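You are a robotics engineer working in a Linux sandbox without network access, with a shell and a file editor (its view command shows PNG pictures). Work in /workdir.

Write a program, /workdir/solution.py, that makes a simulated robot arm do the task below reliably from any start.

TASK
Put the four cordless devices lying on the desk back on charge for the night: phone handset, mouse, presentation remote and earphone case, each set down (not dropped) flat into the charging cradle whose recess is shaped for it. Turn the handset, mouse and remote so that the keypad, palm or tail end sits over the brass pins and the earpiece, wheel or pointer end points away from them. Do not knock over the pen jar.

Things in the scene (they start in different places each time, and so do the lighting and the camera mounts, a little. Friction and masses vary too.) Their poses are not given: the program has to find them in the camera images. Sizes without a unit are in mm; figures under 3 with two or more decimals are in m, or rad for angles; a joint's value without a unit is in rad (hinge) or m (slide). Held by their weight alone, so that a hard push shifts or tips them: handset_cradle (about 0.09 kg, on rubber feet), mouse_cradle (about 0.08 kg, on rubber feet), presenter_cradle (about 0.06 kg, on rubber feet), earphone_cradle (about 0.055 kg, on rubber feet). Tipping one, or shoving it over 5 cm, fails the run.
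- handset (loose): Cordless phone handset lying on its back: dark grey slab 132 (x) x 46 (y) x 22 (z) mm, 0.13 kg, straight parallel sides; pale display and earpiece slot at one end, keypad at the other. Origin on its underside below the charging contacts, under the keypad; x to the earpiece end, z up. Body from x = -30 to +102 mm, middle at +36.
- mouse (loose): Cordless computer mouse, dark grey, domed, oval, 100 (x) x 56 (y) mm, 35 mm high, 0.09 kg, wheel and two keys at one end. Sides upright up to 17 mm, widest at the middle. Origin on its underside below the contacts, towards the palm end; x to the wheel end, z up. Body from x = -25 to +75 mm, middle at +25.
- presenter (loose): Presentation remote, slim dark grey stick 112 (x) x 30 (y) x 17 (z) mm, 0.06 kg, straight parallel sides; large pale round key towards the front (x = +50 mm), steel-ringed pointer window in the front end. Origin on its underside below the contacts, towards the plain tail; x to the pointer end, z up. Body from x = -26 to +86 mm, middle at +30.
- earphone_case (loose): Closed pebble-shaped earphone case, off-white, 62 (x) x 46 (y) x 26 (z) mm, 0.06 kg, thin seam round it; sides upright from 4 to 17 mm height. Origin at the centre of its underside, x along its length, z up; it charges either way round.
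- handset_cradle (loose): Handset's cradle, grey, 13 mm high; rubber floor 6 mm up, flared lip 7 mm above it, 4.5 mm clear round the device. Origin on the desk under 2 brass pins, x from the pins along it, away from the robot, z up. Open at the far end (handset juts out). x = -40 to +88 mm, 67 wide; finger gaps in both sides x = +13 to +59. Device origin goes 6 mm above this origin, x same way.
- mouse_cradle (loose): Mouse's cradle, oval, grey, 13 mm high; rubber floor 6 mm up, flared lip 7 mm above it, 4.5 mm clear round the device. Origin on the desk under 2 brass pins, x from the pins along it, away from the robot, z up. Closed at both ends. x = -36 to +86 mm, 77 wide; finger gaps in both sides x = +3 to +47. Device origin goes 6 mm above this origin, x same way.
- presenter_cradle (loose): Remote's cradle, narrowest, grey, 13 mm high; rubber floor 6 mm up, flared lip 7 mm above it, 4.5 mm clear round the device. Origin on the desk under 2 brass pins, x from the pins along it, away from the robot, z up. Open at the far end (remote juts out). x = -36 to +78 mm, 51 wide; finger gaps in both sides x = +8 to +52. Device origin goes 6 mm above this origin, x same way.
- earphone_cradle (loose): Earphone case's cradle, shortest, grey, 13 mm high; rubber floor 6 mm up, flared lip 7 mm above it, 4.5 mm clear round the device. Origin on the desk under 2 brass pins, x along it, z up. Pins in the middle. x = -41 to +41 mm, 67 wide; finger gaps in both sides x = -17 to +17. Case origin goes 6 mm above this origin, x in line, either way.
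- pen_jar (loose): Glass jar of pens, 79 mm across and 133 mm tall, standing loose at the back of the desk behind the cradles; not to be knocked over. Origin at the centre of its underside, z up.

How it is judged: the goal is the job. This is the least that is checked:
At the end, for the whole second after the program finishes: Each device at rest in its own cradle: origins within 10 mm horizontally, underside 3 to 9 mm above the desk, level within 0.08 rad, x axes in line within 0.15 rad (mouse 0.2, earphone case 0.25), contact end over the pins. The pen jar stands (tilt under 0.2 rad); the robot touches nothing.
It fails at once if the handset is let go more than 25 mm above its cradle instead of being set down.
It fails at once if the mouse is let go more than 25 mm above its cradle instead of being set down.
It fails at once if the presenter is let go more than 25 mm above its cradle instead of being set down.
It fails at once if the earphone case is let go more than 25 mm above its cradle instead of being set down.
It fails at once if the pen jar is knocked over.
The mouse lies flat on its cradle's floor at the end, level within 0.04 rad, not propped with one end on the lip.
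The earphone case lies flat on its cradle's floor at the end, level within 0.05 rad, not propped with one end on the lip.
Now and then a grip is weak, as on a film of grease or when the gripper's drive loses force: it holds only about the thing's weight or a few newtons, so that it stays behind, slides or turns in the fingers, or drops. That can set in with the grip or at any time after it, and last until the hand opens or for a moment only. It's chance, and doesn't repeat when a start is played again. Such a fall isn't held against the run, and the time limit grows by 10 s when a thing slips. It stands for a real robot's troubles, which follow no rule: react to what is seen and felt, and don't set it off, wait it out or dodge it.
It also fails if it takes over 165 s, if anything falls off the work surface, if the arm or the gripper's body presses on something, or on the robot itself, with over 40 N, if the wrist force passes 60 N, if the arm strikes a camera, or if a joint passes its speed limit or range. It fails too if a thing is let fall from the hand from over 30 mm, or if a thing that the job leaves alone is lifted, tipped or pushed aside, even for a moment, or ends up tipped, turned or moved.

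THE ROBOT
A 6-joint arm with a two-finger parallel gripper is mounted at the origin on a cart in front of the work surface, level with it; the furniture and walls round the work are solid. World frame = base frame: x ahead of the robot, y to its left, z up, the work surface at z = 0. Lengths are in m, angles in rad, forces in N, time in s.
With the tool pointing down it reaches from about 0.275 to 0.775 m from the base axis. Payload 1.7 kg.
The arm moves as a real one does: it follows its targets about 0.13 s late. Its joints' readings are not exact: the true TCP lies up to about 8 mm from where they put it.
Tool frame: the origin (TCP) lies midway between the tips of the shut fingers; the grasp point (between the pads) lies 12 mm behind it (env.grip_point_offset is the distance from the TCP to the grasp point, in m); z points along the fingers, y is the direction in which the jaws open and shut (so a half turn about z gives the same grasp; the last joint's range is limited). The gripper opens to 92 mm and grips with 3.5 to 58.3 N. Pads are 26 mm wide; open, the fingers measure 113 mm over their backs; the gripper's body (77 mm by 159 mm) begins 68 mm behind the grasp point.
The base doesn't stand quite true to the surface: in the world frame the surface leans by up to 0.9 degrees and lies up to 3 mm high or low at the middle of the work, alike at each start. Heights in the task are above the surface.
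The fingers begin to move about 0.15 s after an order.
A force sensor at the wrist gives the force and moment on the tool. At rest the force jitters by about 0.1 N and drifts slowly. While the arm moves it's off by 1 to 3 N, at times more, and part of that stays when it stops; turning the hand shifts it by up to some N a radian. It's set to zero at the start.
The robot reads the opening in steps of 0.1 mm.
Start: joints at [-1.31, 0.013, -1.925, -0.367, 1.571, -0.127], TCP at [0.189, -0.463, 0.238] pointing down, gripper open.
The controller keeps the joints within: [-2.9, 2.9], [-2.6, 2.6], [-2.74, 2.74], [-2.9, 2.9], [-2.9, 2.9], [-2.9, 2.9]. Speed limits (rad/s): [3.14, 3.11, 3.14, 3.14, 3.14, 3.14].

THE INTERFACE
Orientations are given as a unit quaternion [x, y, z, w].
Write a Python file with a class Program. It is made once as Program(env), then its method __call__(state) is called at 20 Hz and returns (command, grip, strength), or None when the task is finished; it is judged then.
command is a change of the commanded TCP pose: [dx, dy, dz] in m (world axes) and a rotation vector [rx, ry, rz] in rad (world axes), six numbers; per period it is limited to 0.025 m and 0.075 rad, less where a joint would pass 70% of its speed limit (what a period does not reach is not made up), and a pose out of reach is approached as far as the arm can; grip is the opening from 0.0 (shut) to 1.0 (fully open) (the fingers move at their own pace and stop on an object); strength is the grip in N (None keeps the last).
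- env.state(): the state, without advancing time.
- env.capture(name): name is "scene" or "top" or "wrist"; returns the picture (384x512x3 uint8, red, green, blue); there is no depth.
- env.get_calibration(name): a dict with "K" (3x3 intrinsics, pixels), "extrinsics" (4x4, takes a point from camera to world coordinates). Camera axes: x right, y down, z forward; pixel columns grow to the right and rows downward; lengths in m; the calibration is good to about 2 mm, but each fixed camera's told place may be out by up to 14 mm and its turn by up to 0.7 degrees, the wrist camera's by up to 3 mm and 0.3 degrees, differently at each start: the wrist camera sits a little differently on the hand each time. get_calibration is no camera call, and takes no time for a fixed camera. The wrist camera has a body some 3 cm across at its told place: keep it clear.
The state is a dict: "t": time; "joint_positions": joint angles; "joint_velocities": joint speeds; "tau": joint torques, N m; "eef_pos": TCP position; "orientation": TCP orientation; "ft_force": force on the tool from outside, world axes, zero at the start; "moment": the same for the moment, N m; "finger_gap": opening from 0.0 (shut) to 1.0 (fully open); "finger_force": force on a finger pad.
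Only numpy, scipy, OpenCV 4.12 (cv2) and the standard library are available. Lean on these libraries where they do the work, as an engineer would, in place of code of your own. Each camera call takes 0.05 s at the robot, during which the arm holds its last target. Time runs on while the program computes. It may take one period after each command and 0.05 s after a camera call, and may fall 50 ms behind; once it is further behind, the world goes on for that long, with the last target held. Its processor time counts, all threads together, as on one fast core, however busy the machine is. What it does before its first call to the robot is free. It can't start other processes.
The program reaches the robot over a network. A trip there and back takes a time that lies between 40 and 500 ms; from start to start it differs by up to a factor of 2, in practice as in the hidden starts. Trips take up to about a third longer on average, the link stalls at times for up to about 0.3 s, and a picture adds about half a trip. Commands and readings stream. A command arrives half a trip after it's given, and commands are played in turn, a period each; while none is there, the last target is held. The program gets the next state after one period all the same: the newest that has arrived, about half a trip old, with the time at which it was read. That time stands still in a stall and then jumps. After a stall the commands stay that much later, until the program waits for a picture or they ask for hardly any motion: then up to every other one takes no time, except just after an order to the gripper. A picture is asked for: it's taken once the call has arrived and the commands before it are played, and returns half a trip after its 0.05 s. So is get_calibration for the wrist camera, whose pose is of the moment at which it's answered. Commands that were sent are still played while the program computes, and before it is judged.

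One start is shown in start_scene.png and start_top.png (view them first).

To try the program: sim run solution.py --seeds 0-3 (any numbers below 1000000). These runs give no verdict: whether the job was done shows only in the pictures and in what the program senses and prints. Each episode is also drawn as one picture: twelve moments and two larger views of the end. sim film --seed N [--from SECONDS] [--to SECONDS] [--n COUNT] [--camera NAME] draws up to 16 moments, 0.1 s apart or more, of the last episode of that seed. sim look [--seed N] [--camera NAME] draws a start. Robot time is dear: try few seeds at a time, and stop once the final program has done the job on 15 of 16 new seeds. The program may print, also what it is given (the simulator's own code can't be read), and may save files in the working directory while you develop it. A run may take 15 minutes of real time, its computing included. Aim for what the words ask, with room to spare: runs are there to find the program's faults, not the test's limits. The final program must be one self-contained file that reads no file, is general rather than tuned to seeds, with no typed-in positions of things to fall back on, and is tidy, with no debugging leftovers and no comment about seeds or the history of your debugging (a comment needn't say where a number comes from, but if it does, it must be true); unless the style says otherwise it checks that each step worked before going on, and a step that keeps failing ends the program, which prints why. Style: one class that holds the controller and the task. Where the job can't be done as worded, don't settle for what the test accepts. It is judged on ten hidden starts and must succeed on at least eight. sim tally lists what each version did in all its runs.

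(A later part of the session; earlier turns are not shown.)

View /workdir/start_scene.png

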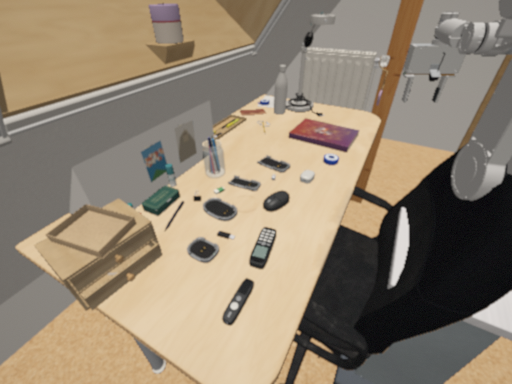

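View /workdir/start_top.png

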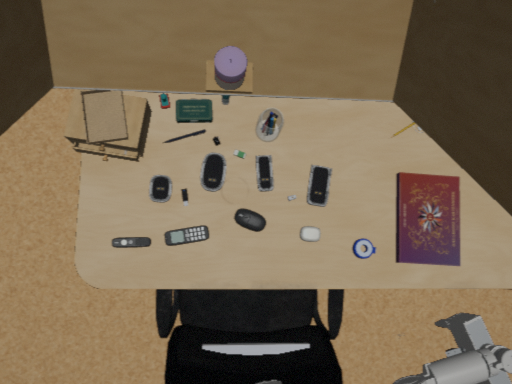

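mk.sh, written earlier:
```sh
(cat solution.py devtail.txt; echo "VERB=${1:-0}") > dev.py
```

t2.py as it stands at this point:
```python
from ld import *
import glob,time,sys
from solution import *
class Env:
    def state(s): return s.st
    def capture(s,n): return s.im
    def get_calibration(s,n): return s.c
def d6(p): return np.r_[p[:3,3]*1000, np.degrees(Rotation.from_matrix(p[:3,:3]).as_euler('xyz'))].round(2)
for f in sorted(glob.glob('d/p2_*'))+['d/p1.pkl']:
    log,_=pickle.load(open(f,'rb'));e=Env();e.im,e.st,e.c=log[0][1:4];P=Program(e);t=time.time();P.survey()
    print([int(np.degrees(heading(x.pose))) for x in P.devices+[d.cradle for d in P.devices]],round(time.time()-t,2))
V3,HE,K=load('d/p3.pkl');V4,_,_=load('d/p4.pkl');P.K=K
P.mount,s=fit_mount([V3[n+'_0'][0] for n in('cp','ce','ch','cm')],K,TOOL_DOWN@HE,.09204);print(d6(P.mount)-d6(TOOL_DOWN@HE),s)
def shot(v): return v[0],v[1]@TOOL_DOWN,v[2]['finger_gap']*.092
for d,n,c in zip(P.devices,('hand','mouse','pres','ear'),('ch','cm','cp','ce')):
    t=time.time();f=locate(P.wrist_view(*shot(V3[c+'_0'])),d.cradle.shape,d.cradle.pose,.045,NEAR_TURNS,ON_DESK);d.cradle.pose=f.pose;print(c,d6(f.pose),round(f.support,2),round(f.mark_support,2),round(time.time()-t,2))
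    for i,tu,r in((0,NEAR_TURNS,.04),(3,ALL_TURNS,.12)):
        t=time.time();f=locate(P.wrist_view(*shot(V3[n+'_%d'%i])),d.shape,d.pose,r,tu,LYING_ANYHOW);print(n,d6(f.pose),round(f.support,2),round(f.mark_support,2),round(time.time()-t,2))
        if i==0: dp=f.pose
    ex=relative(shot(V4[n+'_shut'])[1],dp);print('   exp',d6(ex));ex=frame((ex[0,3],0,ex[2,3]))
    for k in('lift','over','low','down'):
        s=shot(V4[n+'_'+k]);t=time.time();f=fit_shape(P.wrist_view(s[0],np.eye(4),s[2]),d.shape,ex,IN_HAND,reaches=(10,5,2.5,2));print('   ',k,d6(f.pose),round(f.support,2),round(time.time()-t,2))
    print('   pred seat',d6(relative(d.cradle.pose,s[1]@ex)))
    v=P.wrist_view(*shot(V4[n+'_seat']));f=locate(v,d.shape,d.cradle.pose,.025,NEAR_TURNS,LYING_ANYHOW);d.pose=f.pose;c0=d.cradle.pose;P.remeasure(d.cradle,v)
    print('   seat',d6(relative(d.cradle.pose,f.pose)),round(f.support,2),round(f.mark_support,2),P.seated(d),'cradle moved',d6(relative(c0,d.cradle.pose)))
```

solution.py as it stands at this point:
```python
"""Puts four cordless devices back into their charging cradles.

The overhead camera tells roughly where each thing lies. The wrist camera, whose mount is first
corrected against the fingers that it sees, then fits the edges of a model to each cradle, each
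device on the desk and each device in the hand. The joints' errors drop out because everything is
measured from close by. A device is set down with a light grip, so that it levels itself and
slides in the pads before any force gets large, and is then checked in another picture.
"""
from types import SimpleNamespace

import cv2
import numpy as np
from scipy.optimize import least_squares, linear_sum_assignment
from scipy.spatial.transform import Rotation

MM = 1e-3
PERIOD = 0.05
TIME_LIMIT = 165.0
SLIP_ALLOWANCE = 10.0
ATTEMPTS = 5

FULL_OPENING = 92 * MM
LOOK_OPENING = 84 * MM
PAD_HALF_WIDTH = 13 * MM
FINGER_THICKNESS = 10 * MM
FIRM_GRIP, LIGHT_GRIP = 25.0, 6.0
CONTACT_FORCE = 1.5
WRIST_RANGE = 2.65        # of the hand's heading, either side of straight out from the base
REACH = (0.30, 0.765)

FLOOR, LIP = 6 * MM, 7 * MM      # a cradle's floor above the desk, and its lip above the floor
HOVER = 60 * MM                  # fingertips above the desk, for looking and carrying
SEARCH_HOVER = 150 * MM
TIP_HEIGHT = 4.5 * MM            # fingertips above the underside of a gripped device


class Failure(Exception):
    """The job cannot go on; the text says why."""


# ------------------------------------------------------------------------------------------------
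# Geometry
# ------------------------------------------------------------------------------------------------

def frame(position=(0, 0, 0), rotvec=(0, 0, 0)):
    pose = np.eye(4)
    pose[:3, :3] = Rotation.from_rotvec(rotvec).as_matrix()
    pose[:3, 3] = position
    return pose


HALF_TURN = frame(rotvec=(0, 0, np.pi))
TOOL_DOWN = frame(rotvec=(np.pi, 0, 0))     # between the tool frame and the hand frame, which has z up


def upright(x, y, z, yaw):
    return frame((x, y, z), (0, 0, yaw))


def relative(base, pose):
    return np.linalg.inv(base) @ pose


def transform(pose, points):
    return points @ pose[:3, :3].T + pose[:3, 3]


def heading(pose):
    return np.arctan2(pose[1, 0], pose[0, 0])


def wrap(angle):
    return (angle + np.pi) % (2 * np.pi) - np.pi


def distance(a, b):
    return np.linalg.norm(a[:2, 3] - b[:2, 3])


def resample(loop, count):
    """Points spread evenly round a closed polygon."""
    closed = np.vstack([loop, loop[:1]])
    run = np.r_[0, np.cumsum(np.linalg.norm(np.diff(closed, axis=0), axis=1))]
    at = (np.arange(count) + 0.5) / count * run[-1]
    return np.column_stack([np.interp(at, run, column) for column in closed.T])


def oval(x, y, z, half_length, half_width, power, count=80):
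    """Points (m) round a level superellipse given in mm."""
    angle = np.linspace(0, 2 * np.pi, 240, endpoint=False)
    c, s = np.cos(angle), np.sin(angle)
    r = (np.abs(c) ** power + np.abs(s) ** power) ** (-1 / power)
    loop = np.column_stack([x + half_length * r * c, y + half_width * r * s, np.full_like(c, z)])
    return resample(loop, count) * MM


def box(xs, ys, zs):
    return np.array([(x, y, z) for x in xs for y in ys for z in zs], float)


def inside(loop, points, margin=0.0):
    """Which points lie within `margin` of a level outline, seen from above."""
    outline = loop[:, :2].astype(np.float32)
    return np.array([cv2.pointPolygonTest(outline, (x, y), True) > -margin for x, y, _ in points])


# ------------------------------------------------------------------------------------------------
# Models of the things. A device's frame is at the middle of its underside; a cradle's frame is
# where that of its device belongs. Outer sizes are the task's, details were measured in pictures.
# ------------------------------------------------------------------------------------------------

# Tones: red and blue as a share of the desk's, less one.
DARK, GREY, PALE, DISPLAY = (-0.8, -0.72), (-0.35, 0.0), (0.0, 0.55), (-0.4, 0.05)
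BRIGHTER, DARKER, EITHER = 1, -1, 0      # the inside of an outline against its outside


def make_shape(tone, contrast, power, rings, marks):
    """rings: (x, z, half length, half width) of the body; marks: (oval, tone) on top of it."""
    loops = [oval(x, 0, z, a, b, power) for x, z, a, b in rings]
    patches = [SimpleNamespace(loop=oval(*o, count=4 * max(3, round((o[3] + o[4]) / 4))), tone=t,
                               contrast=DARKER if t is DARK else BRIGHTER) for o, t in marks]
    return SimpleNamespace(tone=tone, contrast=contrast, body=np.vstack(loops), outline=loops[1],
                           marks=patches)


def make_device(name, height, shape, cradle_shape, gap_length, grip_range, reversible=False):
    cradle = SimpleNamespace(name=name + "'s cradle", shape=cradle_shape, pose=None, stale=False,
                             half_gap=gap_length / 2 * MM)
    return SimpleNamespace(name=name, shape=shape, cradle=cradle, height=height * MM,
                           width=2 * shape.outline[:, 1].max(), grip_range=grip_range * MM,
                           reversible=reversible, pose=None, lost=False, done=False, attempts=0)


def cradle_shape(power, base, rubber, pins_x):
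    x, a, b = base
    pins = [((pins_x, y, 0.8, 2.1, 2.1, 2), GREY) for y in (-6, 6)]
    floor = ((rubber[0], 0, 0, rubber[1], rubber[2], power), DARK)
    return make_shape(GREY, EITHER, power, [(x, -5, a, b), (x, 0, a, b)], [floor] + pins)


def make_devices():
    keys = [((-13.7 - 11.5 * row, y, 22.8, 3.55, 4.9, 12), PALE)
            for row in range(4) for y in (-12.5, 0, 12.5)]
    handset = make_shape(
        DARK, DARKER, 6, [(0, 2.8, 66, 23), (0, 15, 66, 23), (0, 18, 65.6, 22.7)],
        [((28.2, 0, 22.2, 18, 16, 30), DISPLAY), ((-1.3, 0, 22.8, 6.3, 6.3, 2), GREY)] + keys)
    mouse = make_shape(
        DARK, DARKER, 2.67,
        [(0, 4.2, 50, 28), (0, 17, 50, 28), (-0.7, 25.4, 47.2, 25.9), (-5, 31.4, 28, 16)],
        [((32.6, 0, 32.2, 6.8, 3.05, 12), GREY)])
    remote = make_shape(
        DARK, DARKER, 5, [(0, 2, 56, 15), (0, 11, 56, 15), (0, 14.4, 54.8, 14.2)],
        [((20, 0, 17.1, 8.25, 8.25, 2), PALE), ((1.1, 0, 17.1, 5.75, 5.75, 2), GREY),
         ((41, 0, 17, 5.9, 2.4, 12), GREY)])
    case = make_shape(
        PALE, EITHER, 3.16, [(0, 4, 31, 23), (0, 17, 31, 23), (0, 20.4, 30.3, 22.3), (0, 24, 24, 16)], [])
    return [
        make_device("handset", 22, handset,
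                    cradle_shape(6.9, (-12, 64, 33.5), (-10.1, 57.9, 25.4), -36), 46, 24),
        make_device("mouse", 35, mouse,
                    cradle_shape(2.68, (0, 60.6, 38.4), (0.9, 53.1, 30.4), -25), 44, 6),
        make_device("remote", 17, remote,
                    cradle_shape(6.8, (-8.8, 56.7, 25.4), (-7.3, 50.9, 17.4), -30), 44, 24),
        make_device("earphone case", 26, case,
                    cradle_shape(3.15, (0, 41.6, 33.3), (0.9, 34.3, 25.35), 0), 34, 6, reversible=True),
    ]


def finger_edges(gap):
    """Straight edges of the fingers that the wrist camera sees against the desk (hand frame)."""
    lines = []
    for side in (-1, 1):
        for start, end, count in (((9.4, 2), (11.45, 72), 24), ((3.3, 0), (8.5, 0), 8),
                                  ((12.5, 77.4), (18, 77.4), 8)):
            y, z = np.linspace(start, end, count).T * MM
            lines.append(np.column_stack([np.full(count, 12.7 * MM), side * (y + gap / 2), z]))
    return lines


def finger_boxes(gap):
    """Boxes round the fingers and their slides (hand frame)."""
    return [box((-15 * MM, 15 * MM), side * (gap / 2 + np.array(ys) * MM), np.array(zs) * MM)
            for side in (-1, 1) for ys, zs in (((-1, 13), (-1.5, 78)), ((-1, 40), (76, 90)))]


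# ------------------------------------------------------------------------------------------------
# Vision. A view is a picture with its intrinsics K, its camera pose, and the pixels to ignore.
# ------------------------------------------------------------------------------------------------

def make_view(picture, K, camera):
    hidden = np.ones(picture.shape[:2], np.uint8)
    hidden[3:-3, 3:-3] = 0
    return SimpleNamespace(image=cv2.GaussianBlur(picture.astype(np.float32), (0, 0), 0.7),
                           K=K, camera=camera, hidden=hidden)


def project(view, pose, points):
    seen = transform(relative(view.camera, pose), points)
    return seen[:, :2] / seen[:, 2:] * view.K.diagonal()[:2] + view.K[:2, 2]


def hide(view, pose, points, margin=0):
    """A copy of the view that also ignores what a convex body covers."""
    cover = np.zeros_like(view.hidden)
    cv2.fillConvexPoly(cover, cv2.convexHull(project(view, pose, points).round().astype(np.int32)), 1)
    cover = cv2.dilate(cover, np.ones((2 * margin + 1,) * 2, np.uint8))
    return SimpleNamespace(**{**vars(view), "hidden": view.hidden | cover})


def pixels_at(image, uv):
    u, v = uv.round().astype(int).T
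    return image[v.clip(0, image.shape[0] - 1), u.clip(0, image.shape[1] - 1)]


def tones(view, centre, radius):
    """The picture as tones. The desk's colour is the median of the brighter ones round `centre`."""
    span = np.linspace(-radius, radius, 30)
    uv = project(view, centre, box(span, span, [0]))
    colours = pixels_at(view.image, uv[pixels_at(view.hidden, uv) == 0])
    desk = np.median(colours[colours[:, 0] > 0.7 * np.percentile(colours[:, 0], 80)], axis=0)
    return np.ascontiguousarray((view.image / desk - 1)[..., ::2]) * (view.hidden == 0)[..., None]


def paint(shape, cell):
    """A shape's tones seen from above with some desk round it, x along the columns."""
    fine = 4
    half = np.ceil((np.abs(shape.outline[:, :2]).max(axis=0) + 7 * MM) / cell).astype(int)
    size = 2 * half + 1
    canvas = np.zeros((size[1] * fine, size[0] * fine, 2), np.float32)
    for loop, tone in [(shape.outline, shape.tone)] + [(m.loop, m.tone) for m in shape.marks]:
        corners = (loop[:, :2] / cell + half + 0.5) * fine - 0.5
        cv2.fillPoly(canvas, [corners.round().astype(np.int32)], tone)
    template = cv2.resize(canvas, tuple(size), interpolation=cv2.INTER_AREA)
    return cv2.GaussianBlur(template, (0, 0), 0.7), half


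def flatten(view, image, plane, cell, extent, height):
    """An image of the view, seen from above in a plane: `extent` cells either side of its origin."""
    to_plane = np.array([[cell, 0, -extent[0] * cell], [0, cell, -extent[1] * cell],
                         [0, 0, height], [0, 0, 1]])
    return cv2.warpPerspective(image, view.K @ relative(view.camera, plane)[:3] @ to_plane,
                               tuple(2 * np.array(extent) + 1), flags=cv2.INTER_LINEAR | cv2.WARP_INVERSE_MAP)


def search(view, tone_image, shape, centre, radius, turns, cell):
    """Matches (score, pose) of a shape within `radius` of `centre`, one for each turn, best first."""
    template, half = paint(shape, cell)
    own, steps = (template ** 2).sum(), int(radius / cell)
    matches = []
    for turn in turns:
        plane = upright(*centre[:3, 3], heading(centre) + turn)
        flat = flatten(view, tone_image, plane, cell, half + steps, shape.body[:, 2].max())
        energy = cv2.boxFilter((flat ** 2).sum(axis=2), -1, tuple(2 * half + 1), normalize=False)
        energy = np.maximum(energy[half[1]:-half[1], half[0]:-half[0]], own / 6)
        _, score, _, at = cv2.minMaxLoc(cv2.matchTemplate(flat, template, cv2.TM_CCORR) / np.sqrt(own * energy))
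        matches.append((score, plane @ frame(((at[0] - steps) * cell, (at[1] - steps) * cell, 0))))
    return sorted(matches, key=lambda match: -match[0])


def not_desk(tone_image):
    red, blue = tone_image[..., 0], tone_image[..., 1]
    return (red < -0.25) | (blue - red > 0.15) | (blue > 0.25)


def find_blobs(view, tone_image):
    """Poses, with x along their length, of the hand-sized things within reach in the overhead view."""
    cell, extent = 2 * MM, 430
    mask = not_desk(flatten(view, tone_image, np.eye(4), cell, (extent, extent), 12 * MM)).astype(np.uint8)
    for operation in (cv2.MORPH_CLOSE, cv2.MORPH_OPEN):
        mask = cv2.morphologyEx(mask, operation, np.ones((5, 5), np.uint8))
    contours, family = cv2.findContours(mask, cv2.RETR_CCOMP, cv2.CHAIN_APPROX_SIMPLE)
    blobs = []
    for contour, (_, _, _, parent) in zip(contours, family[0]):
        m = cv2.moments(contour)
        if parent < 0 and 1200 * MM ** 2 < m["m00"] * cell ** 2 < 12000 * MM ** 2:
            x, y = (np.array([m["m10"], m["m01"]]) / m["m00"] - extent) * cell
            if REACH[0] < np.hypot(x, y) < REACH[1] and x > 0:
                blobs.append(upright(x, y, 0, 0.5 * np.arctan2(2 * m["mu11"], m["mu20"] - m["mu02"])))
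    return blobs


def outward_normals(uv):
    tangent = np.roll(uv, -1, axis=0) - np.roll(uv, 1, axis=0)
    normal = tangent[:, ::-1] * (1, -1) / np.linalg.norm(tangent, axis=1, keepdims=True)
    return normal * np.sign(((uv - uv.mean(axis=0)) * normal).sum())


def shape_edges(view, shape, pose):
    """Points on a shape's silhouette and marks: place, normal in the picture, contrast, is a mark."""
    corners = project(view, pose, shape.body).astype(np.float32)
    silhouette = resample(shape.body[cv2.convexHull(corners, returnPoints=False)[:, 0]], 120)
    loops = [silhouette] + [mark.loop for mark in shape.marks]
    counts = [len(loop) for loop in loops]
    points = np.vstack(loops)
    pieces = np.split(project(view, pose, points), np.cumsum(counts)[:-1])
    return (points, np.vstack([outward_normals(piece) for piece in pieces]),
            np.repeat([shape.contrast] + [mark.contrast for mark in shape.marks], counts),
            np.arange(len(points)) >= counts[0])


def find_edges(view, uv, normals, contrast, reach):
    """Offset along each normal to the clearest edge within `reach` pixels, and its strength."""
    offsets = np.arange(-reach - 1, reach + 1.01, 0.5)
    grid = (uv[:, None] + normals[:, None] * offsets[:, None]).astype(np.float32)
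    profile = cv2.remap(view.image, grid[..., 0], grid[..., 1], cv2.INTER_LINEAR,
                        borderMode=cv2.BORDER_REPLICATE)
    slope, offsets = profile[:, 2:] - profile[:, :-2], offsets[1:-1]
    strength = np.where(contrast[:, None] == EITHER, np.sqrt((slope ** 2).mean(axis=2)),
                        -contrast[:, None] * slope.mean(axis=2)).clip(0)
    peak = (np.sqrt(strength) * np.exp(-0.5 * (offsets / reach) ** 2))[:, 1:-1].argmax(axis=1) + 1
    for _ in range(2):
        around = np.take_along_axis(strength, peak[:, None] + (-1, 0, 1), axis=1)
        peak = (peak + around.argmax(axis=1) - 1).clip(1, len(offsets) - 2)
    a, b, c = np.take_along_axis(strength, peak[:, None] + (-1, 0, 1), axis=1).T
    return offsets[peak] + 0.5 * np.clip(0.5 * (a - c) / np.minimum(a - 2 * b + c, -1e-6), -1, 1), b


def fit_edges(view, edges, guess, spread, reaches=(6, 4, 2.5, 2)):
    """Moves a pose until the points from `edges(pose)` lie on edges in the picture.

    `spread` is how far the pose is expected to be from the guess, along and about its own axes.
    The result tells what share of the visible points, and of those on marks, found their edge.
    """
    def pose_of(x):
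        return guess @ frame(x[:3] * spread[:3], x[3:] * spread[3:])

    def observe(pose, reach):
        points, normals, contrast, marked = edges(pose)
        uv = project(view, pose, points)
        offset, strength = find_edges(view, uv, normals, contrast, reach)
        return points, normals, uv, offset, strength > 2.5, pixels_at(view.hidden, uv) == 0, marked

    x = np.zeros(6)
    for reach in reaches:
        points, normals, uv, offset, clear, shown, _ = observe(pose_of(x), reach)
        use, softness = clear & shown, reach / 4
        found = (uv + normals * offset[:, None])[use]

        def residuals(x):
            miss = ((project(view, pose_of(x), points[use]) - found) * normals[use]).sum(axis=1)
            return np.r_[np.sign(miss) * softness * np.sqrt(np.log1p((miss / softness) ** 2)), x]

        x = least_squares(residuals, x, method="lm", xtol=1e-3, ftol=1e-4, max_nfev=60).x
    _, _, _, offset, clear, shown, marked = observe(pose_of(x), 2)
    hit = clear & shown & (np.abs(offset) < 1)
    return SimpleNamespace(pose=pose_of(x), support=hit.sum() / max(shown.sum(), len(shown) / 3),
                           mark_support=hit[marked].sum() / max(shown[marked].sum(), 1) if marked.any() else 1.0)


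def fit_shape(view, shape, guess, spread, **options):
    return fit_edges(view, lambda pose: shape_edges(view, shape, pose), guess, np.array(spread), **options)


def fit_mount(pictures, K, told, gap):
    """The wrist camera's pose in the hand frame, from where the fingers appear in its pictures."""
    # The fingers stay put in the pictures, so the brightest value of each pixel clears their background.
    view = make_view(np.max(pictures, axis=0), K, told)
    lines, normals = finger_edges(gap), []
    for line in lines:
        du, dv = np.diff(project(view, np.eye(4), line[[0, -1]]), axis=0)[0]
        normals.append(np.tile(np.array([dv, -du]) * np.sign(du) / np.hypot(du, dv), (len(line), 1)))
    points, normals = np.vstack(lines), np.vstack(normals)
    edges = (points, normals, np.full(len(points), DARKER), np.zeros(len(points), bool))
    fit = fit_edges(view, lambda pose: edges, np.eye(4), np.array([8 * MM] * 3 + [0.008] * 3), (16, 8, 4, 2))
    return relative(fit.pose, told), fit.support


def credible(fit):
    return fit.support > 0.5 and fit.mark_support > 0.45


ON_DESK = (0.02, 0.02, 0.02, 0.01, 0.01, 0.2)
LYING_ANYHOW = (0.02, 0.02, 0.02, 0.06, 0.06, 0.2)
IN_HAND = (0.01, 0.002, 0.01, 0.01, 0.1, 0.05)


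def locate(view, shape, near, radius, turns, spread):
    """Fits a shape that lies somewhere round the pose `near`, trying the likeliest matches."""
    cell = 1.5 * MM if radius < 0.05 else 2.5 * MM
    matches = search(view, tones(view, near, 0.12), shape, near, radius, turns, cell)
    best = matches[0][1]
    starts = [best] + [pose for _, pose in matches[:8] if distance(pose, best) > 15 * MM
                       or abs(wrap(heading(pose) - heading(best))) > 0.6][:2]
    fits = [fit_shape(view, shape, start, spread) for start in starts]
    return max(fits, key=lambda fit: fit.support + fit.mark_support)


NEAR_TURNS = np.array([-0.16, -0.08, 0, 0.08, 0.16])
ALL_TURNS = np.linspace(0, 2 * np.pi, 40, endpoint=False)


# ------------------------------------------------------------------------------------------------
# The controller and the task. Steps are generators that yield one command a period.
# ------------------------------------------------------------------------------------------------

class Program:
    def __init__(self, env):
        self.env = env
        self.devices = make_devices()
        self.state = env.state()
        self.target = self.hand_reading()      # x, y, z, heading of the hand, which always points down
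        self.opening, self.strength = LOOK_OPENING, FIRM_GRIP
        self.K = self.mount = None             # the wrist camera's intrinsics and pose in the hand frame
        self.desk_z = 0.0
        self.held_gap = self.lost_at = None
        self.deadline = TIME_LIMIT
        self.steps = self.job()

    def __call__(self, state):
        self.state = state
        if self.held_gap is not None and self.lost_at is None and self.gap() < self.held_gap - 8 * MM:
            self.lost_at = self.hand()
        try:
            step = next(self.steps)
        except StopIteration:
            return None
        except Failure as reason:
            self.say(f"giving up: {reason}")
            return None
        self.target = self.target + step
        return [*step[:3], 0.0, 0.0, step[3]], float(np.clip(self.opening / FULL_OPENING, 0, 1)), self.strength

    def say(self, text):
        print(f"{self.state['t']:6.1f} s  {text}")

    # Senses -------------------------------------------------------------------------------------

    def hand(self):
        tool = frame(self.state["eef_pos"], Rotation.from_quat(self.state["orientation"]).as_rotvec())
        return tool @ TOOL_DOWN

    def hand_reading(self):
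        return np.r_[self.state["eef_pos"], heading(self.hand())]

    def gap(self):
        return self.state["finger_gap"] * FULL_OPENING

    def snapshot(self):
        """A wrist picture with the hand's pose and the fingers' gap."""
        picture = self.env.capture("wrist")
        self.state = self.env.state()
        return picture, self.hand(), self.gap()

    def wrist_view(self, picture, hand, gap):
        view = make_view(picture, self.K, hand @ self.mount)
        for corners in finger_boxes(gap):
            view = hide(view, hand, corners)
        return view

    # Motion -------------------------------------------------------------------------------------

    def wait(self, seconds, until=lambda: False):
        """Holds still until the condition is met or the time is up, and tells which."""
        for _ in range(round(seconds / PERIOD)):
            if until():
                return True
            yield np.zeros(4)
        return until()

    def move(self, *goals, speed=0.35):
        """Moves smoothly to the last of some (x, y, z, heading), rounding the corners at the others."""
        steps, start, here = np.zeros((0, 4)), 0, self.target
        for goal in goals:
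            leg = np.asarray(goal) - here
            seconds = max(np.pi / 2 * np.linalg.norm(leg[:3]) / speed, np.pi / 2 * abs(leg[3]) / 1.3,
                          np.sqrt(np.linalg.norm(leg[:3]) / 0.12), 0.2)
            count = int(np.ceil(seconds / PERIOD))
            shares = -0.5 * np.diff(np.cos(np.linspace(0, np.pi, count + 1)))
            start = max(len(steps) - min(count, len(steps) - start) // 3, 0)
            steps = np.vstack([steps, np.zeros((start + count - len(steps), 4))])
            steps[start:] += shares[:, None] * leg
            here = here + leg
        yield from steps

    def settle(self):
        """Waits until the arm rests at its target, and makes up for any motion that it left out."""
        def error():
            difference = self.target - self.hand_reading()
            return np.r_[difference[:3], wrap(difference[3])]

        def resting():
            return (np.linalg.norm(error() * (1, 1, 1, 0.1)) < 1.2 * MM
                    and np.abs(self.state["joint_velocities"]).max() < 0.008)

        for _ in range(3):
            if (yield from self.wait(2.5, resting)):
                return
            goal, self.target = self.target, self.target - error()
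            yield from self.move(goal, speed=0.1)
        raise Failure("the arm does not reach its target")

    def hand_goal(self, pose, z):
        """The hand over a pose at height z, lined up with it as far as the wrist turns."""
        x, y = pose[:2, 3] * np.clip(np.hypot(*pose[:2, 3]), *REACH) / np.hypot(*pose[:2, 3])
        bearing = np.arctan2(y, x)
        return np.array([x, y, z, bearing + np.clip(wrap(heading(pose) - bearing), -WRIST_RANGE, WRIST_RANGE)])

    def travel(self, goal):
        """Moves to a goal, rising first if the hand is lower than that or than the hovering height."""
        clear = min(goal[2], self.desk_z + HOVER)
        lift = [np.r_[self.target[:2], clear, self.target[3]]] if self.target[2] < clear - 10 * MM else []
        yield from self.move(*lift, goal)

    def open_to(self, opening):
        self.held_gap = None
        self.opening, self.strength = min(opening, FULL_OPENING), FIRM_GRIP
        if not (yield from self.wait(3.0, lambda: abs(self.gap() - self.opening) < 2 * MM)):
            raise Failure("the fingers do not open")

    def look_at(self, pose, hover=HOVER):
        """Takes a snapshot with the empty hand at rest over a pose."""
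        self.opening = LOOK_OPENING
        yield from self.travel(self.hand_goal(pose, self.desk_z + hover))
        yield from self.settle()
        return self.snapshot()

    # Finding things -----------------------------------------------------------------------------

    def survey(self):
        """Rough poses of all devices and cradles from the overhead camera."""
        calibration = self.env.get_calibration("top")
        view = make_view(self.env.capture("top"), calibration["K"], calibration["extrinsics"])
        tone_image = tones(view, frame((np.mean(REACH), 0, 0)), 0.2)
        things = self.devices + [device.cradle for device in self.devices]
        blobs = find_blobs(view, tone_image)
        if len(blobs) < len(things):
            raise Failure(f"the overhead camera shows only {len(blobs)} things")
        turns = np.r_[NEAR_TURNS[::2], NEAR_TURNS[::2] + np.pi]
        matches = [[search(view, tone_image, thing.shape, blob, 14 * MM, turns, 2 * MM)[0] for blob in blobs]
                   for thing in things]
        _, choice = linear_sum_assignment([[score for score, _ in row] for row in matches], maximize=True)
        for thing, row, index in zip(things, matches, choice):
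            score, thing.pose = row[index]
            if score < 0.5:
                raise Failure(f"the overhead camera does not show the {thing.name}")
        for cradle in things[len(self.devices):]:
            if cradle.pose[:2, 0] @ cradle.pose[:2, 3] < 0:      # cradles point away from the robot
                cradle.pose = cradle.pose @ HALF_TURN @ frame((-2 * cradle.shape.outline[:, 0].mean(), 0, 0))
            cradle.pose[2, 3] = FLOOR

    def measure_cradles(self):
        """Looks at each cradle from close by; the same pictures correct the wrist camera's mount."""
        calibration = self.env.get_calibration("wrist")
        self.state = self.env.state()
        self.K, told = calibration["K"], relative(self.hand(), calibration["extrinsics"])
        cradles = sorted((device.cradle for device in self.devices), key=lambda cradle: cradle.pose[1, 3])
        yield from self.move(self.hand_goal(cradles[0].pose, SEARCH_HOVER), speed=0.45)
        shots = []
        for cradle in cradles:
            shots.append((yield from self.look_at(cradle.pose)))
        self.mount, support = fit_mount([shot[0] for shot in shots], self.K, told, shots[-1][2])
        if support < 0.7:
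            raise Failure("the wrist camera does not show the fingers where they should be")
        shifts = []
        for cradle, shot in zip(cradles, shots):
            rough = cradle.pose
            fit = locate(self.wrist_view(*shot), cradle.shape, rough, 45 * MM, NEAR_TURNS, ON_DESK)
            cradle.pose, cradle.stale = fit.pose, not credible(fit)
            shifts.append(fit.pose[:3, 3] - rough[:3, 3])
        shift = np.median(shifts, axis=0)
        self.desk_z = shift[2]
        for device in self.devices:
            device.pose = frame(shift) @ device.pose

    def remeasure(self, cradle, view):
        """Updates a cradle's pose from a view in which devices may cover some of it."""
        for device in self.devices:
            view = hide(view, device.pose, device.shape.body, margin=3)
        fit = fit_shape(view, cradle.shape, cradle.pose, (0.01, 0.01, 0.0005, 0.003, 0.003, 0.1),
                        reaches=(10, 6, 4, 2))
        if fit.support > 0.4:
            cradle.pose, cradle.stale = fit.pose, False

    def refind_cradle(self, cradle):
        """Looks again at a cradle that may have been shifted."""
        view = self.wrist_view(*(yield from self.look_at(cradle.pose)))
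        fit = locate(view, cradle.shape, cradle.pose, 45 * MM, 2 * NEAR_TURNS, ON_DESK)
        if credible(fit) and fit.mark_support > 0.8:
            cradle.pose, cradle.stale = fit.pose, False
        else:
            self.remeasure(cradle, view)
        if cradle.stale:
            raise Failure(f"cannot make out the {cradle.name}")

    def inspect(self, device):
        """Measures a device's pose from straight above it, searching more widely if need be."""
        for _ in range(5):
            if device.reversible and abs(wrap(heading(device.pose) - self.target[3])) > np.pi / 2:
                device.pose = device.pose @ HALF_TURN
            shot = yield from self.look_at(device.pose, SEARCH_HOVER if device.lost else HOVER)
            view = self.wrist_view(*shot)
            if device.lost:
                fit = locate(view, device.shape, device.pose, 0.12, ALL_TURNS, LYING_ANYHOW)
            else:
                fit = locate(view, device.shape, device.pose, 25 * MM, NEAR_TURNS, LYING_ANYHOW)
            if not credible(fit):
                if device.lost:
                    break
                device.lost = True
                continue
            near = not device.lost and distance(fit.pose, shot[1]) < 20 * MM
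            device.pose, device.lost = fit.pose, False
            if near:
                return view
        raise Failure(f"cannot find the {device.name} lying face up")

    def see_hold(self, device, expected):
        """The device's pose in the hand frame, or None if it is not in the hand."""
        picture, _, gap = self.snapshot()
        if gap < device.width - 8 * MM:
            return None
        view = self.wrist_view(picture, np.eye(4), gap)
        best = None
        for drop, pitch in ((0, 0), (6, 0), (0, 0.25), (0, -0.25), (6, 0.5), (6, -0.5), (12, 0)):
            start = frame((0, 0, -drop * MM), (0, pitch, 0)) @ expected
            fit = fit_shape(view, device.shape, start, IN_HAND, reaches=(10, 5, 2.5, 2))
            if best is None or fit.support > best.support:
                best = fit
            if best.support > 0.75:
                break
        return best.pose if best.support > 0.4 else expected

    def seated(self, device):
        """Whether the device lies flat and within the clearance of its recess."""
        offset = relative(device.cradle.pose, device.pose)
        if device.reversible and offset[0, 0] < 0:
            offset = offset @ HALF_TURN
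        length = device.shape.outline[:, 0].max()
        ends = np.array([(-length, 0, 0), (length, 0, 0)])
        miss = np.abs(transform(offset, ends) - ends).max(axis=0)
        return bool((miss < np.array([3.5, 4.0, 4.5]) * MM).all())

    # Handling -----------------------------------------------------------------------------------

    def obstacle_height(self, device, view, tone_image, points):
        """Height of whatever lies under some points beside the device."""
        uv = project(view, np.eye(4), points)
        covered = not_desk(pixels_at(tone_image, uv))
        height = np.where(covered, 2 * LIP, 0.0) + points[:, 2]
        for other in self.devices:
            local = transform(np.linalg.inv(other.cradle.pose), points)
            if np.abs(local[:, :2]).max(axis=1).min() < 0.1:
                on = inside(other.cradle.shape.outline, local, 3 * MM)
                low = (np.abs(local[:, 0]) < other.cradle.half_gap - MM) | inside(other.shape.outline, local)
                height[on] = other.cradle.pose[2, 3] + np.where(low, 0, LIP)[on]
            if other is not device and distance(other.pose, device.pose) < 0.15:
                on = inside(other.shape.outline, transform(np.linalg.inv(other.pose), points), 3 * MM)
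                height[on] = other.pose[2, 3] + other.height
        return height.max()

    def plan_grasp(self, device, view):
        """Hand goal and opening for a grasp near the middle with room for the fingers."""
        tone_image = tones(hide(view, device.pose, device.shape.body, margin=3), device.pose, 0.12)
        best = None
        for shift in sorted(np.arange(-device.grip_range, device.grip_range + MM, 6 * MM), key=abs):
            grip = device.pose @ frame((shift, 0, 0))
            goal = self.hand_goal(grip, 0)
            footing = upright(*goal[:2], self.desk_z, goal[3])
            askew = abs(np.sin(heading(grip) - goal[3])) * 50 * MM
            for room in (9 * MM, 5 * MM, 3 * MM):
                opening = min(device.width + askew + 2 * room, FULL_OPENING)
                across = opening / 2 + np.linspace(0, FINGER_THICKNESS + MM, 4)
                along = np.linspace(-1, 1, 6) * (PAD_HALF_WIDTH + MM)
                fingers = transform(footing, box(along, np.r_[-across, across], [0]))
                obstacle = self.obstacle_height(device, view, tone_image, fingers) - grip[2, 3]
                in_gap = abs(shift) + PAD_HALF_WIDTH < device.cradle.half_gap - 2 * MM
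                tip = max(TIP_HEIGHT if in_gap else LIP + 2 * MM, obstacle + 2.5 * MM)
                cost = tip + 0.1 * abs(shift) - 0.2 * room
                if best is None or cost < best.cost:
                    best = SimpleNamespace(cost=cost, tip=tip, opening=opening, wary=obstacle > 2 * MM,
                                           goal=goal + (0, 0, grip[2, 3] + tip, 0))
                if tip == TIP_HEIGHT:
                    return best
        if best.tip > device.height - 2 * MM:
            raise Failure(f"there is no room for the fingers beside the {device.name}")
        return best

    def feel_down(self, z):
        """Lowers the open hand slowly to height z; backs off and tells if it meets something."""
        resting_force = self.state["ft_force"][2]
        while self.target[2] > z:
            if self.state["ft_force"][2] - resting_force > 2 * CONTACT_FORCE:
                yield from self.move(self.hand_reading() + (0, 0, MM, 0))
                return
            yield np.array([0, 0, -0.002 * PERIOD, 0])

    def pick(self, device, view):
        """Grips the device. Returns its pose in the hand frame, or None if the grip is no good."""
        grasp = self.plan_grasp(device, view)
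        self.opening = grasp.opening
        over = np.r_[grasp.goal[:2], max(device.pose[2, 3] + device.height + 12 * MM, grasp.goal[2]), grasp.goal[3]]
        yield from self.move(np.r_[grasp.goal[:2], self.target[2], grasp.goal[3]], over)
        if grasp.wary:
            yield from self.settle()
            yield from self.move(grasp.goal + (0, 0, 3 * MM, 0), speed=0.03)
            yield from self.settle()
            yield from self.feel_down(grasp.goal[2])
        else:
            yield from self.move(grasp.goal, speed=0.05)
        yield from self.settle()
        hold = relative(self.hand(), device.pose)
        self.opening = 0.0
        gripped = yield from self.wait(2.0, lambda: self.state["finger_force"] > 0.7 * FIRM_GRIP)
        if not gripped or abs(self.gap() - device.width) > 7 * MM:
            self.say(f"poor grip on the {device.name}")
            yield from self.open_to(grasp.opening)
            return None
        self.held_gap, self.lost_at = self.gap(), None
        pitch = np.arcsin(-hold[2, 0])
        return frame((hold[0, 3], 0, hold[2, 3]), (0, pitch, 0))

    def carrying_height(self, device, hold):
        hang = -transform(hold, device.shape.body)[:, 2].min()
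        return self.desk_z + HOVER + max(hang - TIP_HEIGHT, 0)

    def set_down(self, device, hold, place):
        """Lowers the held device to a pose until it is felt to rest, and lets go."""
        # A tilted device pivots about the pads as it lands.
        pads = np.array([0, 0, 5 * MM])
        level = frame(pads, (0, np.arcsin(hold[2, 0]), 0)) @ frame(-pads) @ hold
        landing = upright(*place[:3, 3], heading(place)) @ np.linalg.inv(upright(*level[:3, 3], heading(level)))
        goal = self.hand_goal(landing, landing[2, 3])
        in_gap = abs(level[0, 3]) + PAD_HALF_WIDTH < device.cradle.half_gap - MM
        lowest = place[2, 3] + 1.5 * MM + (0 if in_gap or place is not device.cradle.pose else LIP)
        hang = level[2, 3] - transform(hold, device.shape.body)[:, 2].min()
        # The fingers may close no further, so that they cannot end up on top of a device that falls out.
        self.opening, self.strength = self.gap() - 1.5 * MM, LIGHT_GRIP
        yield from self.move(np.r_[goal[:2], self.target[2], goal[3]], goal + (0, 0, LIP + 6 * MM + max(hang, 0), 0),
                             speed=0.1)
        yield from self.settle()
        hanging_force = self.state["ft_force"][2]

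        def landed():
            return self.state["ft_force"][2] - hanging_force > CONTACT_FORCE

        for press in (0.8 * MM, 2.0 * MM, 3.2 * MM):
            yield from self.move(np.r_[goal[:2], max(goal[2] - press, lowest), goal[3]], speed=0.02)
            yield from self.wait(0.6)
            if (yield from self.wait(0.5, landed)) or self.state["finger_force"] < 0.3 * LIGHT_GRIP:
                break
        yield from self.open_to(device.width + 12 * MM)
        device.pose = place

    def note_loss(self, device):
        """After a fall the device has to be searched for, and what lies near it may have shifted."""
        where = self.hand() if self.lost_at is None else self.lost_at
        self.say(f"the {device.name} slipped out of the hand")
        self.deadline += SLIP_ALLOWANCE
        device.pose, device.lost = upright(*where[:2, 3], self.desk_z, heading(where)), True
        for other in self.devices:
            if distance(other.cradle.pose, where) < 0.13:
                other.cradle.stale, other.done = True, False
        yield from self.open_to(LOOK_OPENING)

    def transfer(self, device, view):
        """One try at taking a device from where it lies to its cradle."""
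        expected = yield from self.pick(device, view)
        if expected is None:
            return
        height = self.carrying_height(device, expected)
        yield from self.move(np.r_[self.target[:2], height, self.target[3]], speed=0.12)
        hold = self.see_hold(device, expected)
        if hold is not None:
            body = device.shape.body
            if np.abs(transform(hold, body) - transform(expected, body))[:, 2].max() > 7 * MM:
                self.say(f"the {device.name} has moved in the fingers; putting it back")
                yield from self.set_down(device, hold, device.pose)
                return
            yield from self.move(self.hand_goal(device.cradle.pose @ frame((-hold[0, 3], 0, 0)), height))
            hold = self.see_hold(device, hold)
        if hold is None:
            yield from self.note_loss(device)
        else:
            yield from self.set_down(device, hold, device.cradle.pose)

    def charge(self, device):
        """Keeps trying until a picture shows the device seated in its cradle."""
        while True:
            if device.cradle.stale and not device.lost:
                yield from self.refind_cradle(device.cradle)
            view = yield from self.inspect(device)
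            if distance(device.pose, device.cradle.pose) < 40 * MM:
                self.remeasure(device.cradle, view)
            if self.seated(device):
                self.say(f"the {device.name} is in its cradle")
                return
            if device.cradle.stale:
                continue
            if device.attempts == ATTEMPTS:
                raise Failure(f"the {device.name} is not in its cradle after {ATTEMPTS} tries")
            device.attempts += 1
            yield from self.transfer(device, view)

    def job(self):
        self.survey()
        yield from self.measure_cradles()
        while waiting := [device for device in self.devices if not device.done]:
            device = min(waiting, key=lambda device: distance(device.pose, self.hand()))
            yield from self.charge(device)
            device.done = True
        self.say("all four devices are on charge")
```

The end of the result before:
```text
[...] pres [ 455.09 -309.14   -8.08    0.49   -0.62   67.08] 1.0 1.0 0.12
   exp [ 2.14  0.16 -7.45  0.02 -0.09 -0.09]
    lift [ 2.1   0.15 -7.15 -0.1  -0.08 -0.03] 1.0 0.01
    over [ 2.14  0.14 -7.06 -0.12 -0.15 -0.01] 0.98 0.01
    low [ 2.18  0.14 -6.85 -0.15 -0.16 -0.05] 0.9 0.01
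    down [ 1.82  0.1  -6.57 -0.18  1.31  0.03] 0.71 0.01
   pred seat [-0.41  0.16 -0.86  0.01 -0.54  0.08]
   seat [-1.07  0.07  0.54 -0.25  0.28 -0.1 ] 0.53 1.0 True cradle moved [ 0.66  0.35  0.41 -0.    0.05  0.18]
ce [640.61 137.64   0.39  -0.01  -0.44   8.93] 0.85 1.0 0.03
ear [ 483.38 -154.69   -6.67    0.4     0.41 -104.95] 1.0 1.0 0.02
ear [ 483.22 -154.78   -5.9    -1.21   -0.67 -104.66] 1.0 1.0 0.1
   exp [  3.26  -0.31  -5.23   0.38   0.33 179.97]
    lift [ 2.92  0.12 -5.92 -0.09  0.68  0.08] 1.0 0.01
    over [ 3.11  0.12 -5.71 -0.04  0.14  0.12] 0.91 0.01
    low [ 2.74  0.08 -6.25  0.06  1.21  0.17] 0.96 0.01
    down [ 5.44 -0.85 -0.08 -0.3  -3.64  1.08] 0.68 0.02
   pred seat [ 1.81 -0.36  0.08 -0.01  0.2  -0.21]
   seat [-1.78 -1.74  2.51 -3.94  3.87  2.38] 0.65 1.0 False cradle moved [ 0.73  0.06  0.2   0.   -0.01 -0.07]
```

```bash
cd /workdir; python3 - <<'E'
s=open('solution.py').read()
s=s.replace("[(x, -5, a, b), (x, 0, a, b)], [floor] + pins)","[(x, -5, a, b), (x, 0, a, b), (x, 7, a - 0.8, b - 2)], [floor] + pins)")
a=s.index("    def seated(");b=s.index("    # Handling")
s=s[:a]+'''    def seated(self, device, view):
        """Whether the view shows the device flat on its cradle's floor, clear of the lip."""
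        seat = device.cradle.pose
        if distance(device.pose, seat) > 12 * MM:
            return False
        shape = SimpleNamespace(**{**vars(device.shape), "contrast": DARKER if device.shape.tone is DARK else BRIGHTER})
        # The cradle's own edges lie close by, so each start may only reach a little way.
        fits = [fit_shape(view, shape, seat @ frame(start), FLAT, reaches=(2.5, 2))
                for start in box(np.arange(-6, 7, 2) * MM, np.arange(-3, 4, 2) * MM, [0])]
        fit = max(fits, key=lambda fit: fit.support + 0.3 * fit.mark_support)
        ends = box(np.array([-1, 1]) * shape.outline[:, 0].max(), [0], [0])
        miss = np.abs(transform(relative(seat, fit.pose), ends) - ends).max(axis=0)
        self.dbg = fit, sorted(round(f.support, 2) for f in fits)[::-4], miss
        return bool(credible(fit) and miss[0] < 3.7 * MM and miss[1] < 4.5 * MM)

'''+s[b:]
s=s.replace("IN_HAND = (","FLAT = (0.01, 0.01, 0.0003, 0.002, 0.002, 0.1)\nIN_HAND = (")
s=s.replace('''            if distance(device.pose, device.cradle.pose) < 40 * MM:
                self.remeasure(device.cradle, view)
            if self.seated(device):
''','''            if distance(device.pose, device.cradle.pose) < 40 * MM:
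                self.remeasure(device.cradle, view)
            if self.seated(device, view):
''')
open('solution.py','w').write(s)
s=open('t2.py').read()
s=s.replace("P.seated(d),","P.seated(d,v),")+"    print('   flat',d6(relative(d.cradle.pose,P.dbg[0].pose)),round(P.dbg[0].mark_support,2),np.array(P.dbg[1]))\n    t=time.time();P.seated(d,v);print(time.time()-t)\n"
open('t2.py','w').write(s)
E
export OMP_NUM_THREADS=1 OPENCV_FOR_THREADS_NUM=1;python3 t2.py | tail -n +12 | grep -v -E "lift|over|low|down"
```

```text
[ 2.44  1.05 -1.43 -0.05 -0.23 -0.06] 1.0
ch [687.88 -16.51  -0.58   0.2    0.61  -2.73] 0.86 0.98 0.03
hand [482.23 198.39  -5.9    0.2   -0.21  67.73] 1.0 1.0 0.03
hand [481.98 198.56  -5.79   0.31  -0.6   67.64] 1.0 1.0 0.12
   exp [ 1.9   0.04 -4.21  0.19 -0.15 -0.22]
   pred seat [-0.11 -0.6  -0.65 -0.21 -0.84  0.17]
   seat [-0.41 -0.45  0.26 -0.09 -0.49  0.41] 0.9 1.0 True cradle moved [ 0.54  0.06  0.13  0.01  0.05 -0.18]
   flat [-0.54 -0.42  0.05 -0.   -0.08  0.37] 1.0 [0.9  0.9  0.49 0.48 0.28 0.22 0.19]
0.2969353199005127
cm [ 640.39 -184.12   -1.69    0.2     0.2     3.35] 0.84 1.0 0.03
mouse [497.92  38.67  -6.29   0.23   0.86 100.45] 0.98 0.83 0.02
mouse [497.75  39.01  -5.93   0.17  -1.1  100.25] 0.99 0.92 0.11
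   exp [ 3.79 -0.54 -4.9   0.26  0.92 -0.05]
   pred seat [ 2.27 -0.27 -0.23 -0.28 -0.44 -0.07]
   seat [ 4.15  0.23  4.01 -0.16  4.92  0.12] 0.81 0.5 True cradle moved [ 0.75 -0.29  0.29  0.    0.04 -0.11]
   flat [ 1.27  0.14  0.25 -0.01  0.    0.1 ] 0.83 [0.79 0.77 0.52 0.43 0.28 0.21 0.14]
0.2517859935760498
cp [627.68 302.91   0.92   0.03   0.46   5.04] 0.88 0.98 0.03
pres [ 455.06 -309.43   -8.91   -0.01   -0.16   67.08] 0.99 1.0 0.02
pres [ 455.09 -309.14   -8.08    0.49   -0.62   67.08] 1.0 1.0 0.12
   exp [ 2.14  0.16 -7.45  0.02 -0.09 -0.09]
   pred seat [-0.39  0.16 -0.87  0.01 -0.68  0.1 ]
   seat [-0.76  0.09  0.71 -0.23  0.18 -0.02] 0.53 1.0 True cradle moved [0.37 0.35 0.26 0.   0.03 0.1 ]
   flat [-0.86  0.11  0.21 -0.01  0.03  0.03] 1.0 [0.53 0.5  0.47 0.37 0.35 0.31 0.3 ]
0.2359178066253662
ce [640.63 137.64   0.61   0.08  -0.11   8.91] 0.88 1.0 0.02
ear [ 483.38 -154.69   -6.67    0.4     0.41 -104.95] 1.0 1.0 0.02
ear [ 483.22 -154.78   -5.9    -1.21   -0.67 -104.66] 1.0 1.0 0.1
   exp [  3.26  -0.31  -5.23   0.38   0.33 179.97]
   pred seat [ 1.79 -0.36 -0.14 -0.1  -0.13 -0.2 ]
   seat [-1.79 -1.73  2.2  -4.    3.48  2.34] 0.66 1.0 True cradle moved [ 0.71  0.07  0.35  0.01  0.   -0.02]
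   flat [ 0.71 -0.07 -0.45 -0.   -0.01 -0.5 ] 1.0 [0.81 0.8  0.44 0.38 0.34 0.32 0.28]
0.2667713165283203
```

```bash
cd /workdir; python3 - <<'E'
s=open('solution.py').read()
s=s.replace('''    return SimpleNamespace(pose=pose_of(x), support=hit.sum() / max(shown.sum(), len(shown) / 3),
                           mark_support=hit[marked].sum() / max(shown[marked].sum(), 1) if marked.any() else 1.0)
''','''    support, mark_support = (hit[part].sum() / max(shown[part].sum(), len(shown[part]) / 3)
                             for part in (slice(None), marked if marked.any() else slice(None)))
    return SimpleNamespace(pose=pose_of(x), support=support, mark_support=mark_support)
''')
s=s.replace("    return fit.support > 0.5 and fit.mark_support > 0.45","    return fit.support + fit.mark_support > 1.1 and min(fit.support, fit.mark_support) > 0.3")
s=s.replace('''        """Measures a device's pose from straight above it, searching more widely if need be."""
''','''        """Looks at a device from above, searching if need be, and notes its pose or that it is done."""
''')
s=s.replace('''            view = self.wrist_view(*shot)
            if device.lost:
                fit''','''            view = self.wrist_view(*shot)
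            if not device.lost and distance(device.pose, device.cradle.pose) < 15 * MM:
                device.done = self.seated(device, view)
                if not device.done:
                    self.remeasure(device.cradle, view)
                    device.done = self.seated(device, view)
                if device.done:
                    return view
            if device.lost:
                fit''')
s=s.replace('''        if distance(device.pose, seat) > 12 * MM:
            return False
''','')
s=s.replace("        self.dbg = fit, sorted(round(f.support, 2) for f in fits)[::-4], miss\n","        self.dbg = fit\n")
a=s.index("    def charge(")
s=s[:a]+'''    def charge(self, device):
        """Keeps trying until a picture shows the device seated in its cradle."""
        while True:
            if device.cradle.stale and not device.lost:
                yield from self.refind_cradle(device.cradle)
            view = yield from self.inspect(device)
            if device.done:
                self.say(f"the {device.name} is in its cradle")
                return
            if device.cradle.stale:
                continue
            if device.attempts == ATTEMPTS:
                raise Failure(f"the {device.name} is not in its cradle after {ATTEMPTS} tries")
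            device.attempts += 1
            yield from self.transfer(device, view)

    def job(self):
        self.survey()
        yield from self.measure_cradles()
        while waiting := [device for device in self.devices if not device.done]:
            yield from self.charge(min(waiting, key=lambda device: distance(device.pose, self.hand())))
        self.say("all four devices are on charge")
'''
open('solution.py','w').write(s)
s=open('devtail.txt').read()
a=s.index("    def seated");b=s.index("    def plan_grasp")
s=s[:a]+'''    def seated(s,d,v):
        r=super().seated(d,v); f=s.dbg; _LOG['fits'].append((len(_LOG['shots'])-1,v.camera,f.pose,d.shape,f.support,f.mark_support))
        print('      seat',d.name,_d(relative(d.cradle.pose,f.pose))[[0,1,5]],r,'sup %.2f %.2f'%(f.support,f.mark_support))
        return r
'''+s[b:]
open('devtail.txt','w').write(s)
E
sh mk.sh 1; sim run dev.py --seeds 1
```

```text
seed 1: ran (81.21 s, 1.77 s of it while the program computed)
  peaks (forces smoothed over 0.04 s; joint_speed as a share of its limit): {'wrist_N': 8.45, 'joint_speed': 0.55}
  printed:
          mount [ 1.7  -2.32 -0.96] [0.08 0.03 0.07] 1.0
          locate [ 647.77 -175.75   -1.85    0.36    0.51    5.14] sup 0.88 0.96  cpu 0.03
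          locate [667.33 -24.12  -0.88   0.24   0.2   10.8 ] sup 0.86 1.00  cpu 0.03
          locate [667.46 135.69   0.77   0.15   0.28   6.43] sup 0.86 0.96  cpu 0.02
          locate [599.61 312.35   1.17   0.22  -0.01   0.56] sup 0.83 0.93  cpu 0.02
          locate [428.72 371.55  -5.36  -0.01   0.09  91.65] sup 0.99 1.00  cpu 0.02
          grasp remote tip 4.5 open 48.0 False [-0.01 -0.    4.5   0.01 -0.09 -0.  ]
          hold 19.0 remote [ 0.28  0.   -4.85  0.    0.08  0.  ] [ 0.25  0.09 -4.87  0.01  0.22  0.04] 28.2 25.0
          hold 21.3 remote [ 0.25  0.09 -4.87  0.01  0.22  0.04] [ 0.45  0.06 -4.67 -0.02  0.09  0.  ] 28.2 25.0
          down remote contact-pred -0.51 lowest cmd -2.0 Fmax [4.54 1.51 7.03] grip 6.0 dur 4.8
          seat remote [ 0.56 -0.19  0.2 ] True sup 0.54 1.00
      28.0 s  the remote is in its cradle
          locate [504.34  21.17  -6.43   0.47   0.49  85.73] sup 0.98 0.83  cpu 0.02
          grasp mouse tip 4.5 open 74.0 False [-0.04  0.04  4.5  -0.47 -0.49  0.  ]
          hold 35.4 mouse [ 0.25  0.   -5.01  0.    0.48  0.  ] [ 0.39  0.23 -4.68  0.2  -0.53  0.07] 54.5 24.9
          hold 37.6 mouse [ 0.39  0.23 -4.68  0.2  -0.53  0.07] [ 0.54  0.19 -4.55  0.19 -0.59  0.  ] 54.5 24.9
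          down mouse contact-pred 0.52 lowest cmd -0.8 Fmax [4.49 0.78 7.33] grip 6.0 dur 3.6
          seat mouse [ 0.31 -0.3   0.1 ] True sup 0.75 0.83
      43.1 s  the mouse is in its cradle
          locate [ 473.32 -164.34   -6.95   -0.14   -0.5    87.85] sup 1.00 1.00  cpu 0.02
          grasp earphone case tip 4.5 open 64.0 False [ 0.04 -0.01  4.5   0.14  0.5   0.  ]
          hold 50.5 earphone case [ 0.18  0.   -4.89  0.   -0.5   0.  ] [-0.16  0.07 -5.69 -0.06  0.8  -0.12] 44.9 25.0
          hold 53.4 earphone case [-0.16  0.07 -5.69 -0.06  0.8  -0.12] [-0.08  0.03 -5.55 -0.12  0.51 -0.12] 44.9 25.0
          down earphone case contact-pred -0.7 lowest cmd -2.0 Fmax [3.95 2.41 8.33] grip 6.0 dur 4.9
          seat earphone case [0.31 0.1  0.74] True sup 0.73 0.73
      60.0 s  the earphone case is in its cradle
          locate [ 427.63 -289.71   -8.58   -0.61   -1.1   110.44] sup 1.00 1.00  cpu 0.02
          grasp handset tip 5.0 open 64.0 True [ 0.1  -0.05  5.03  0.61  1.1   0.01]
          hold 71.1 handset [ 0.26  0.   -5.97  0.   -1.11  0.  ] [ 0.19  0.08 -5.43 -0.39 -1.09  0.07] 44.4 25.0
          hold 73.9 handset [ 0.19  0.08 -5.43 -0.39 -1.09  0.07] [ 0.21  0.02 -5.57 -0.53 -1.15  0.08] 44.4 25.0
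          down handset contact-pred 0.55 lowest cmd -0.8 Fmax [3.61 1.43 6.23] grip 6.0 dur 3.6
          seat handset [-0.01 -0.05  0.03] True sup 0.86 1.00
      79.4 s  the handset is in its cradle
      79.4 s  all four devices are on charge
    d/r_223216240.pkl
seed 1 drawn, picture: /workdir/pics/film_15_1.png
1 run
```

View /workdir/pics/film_15_1.png

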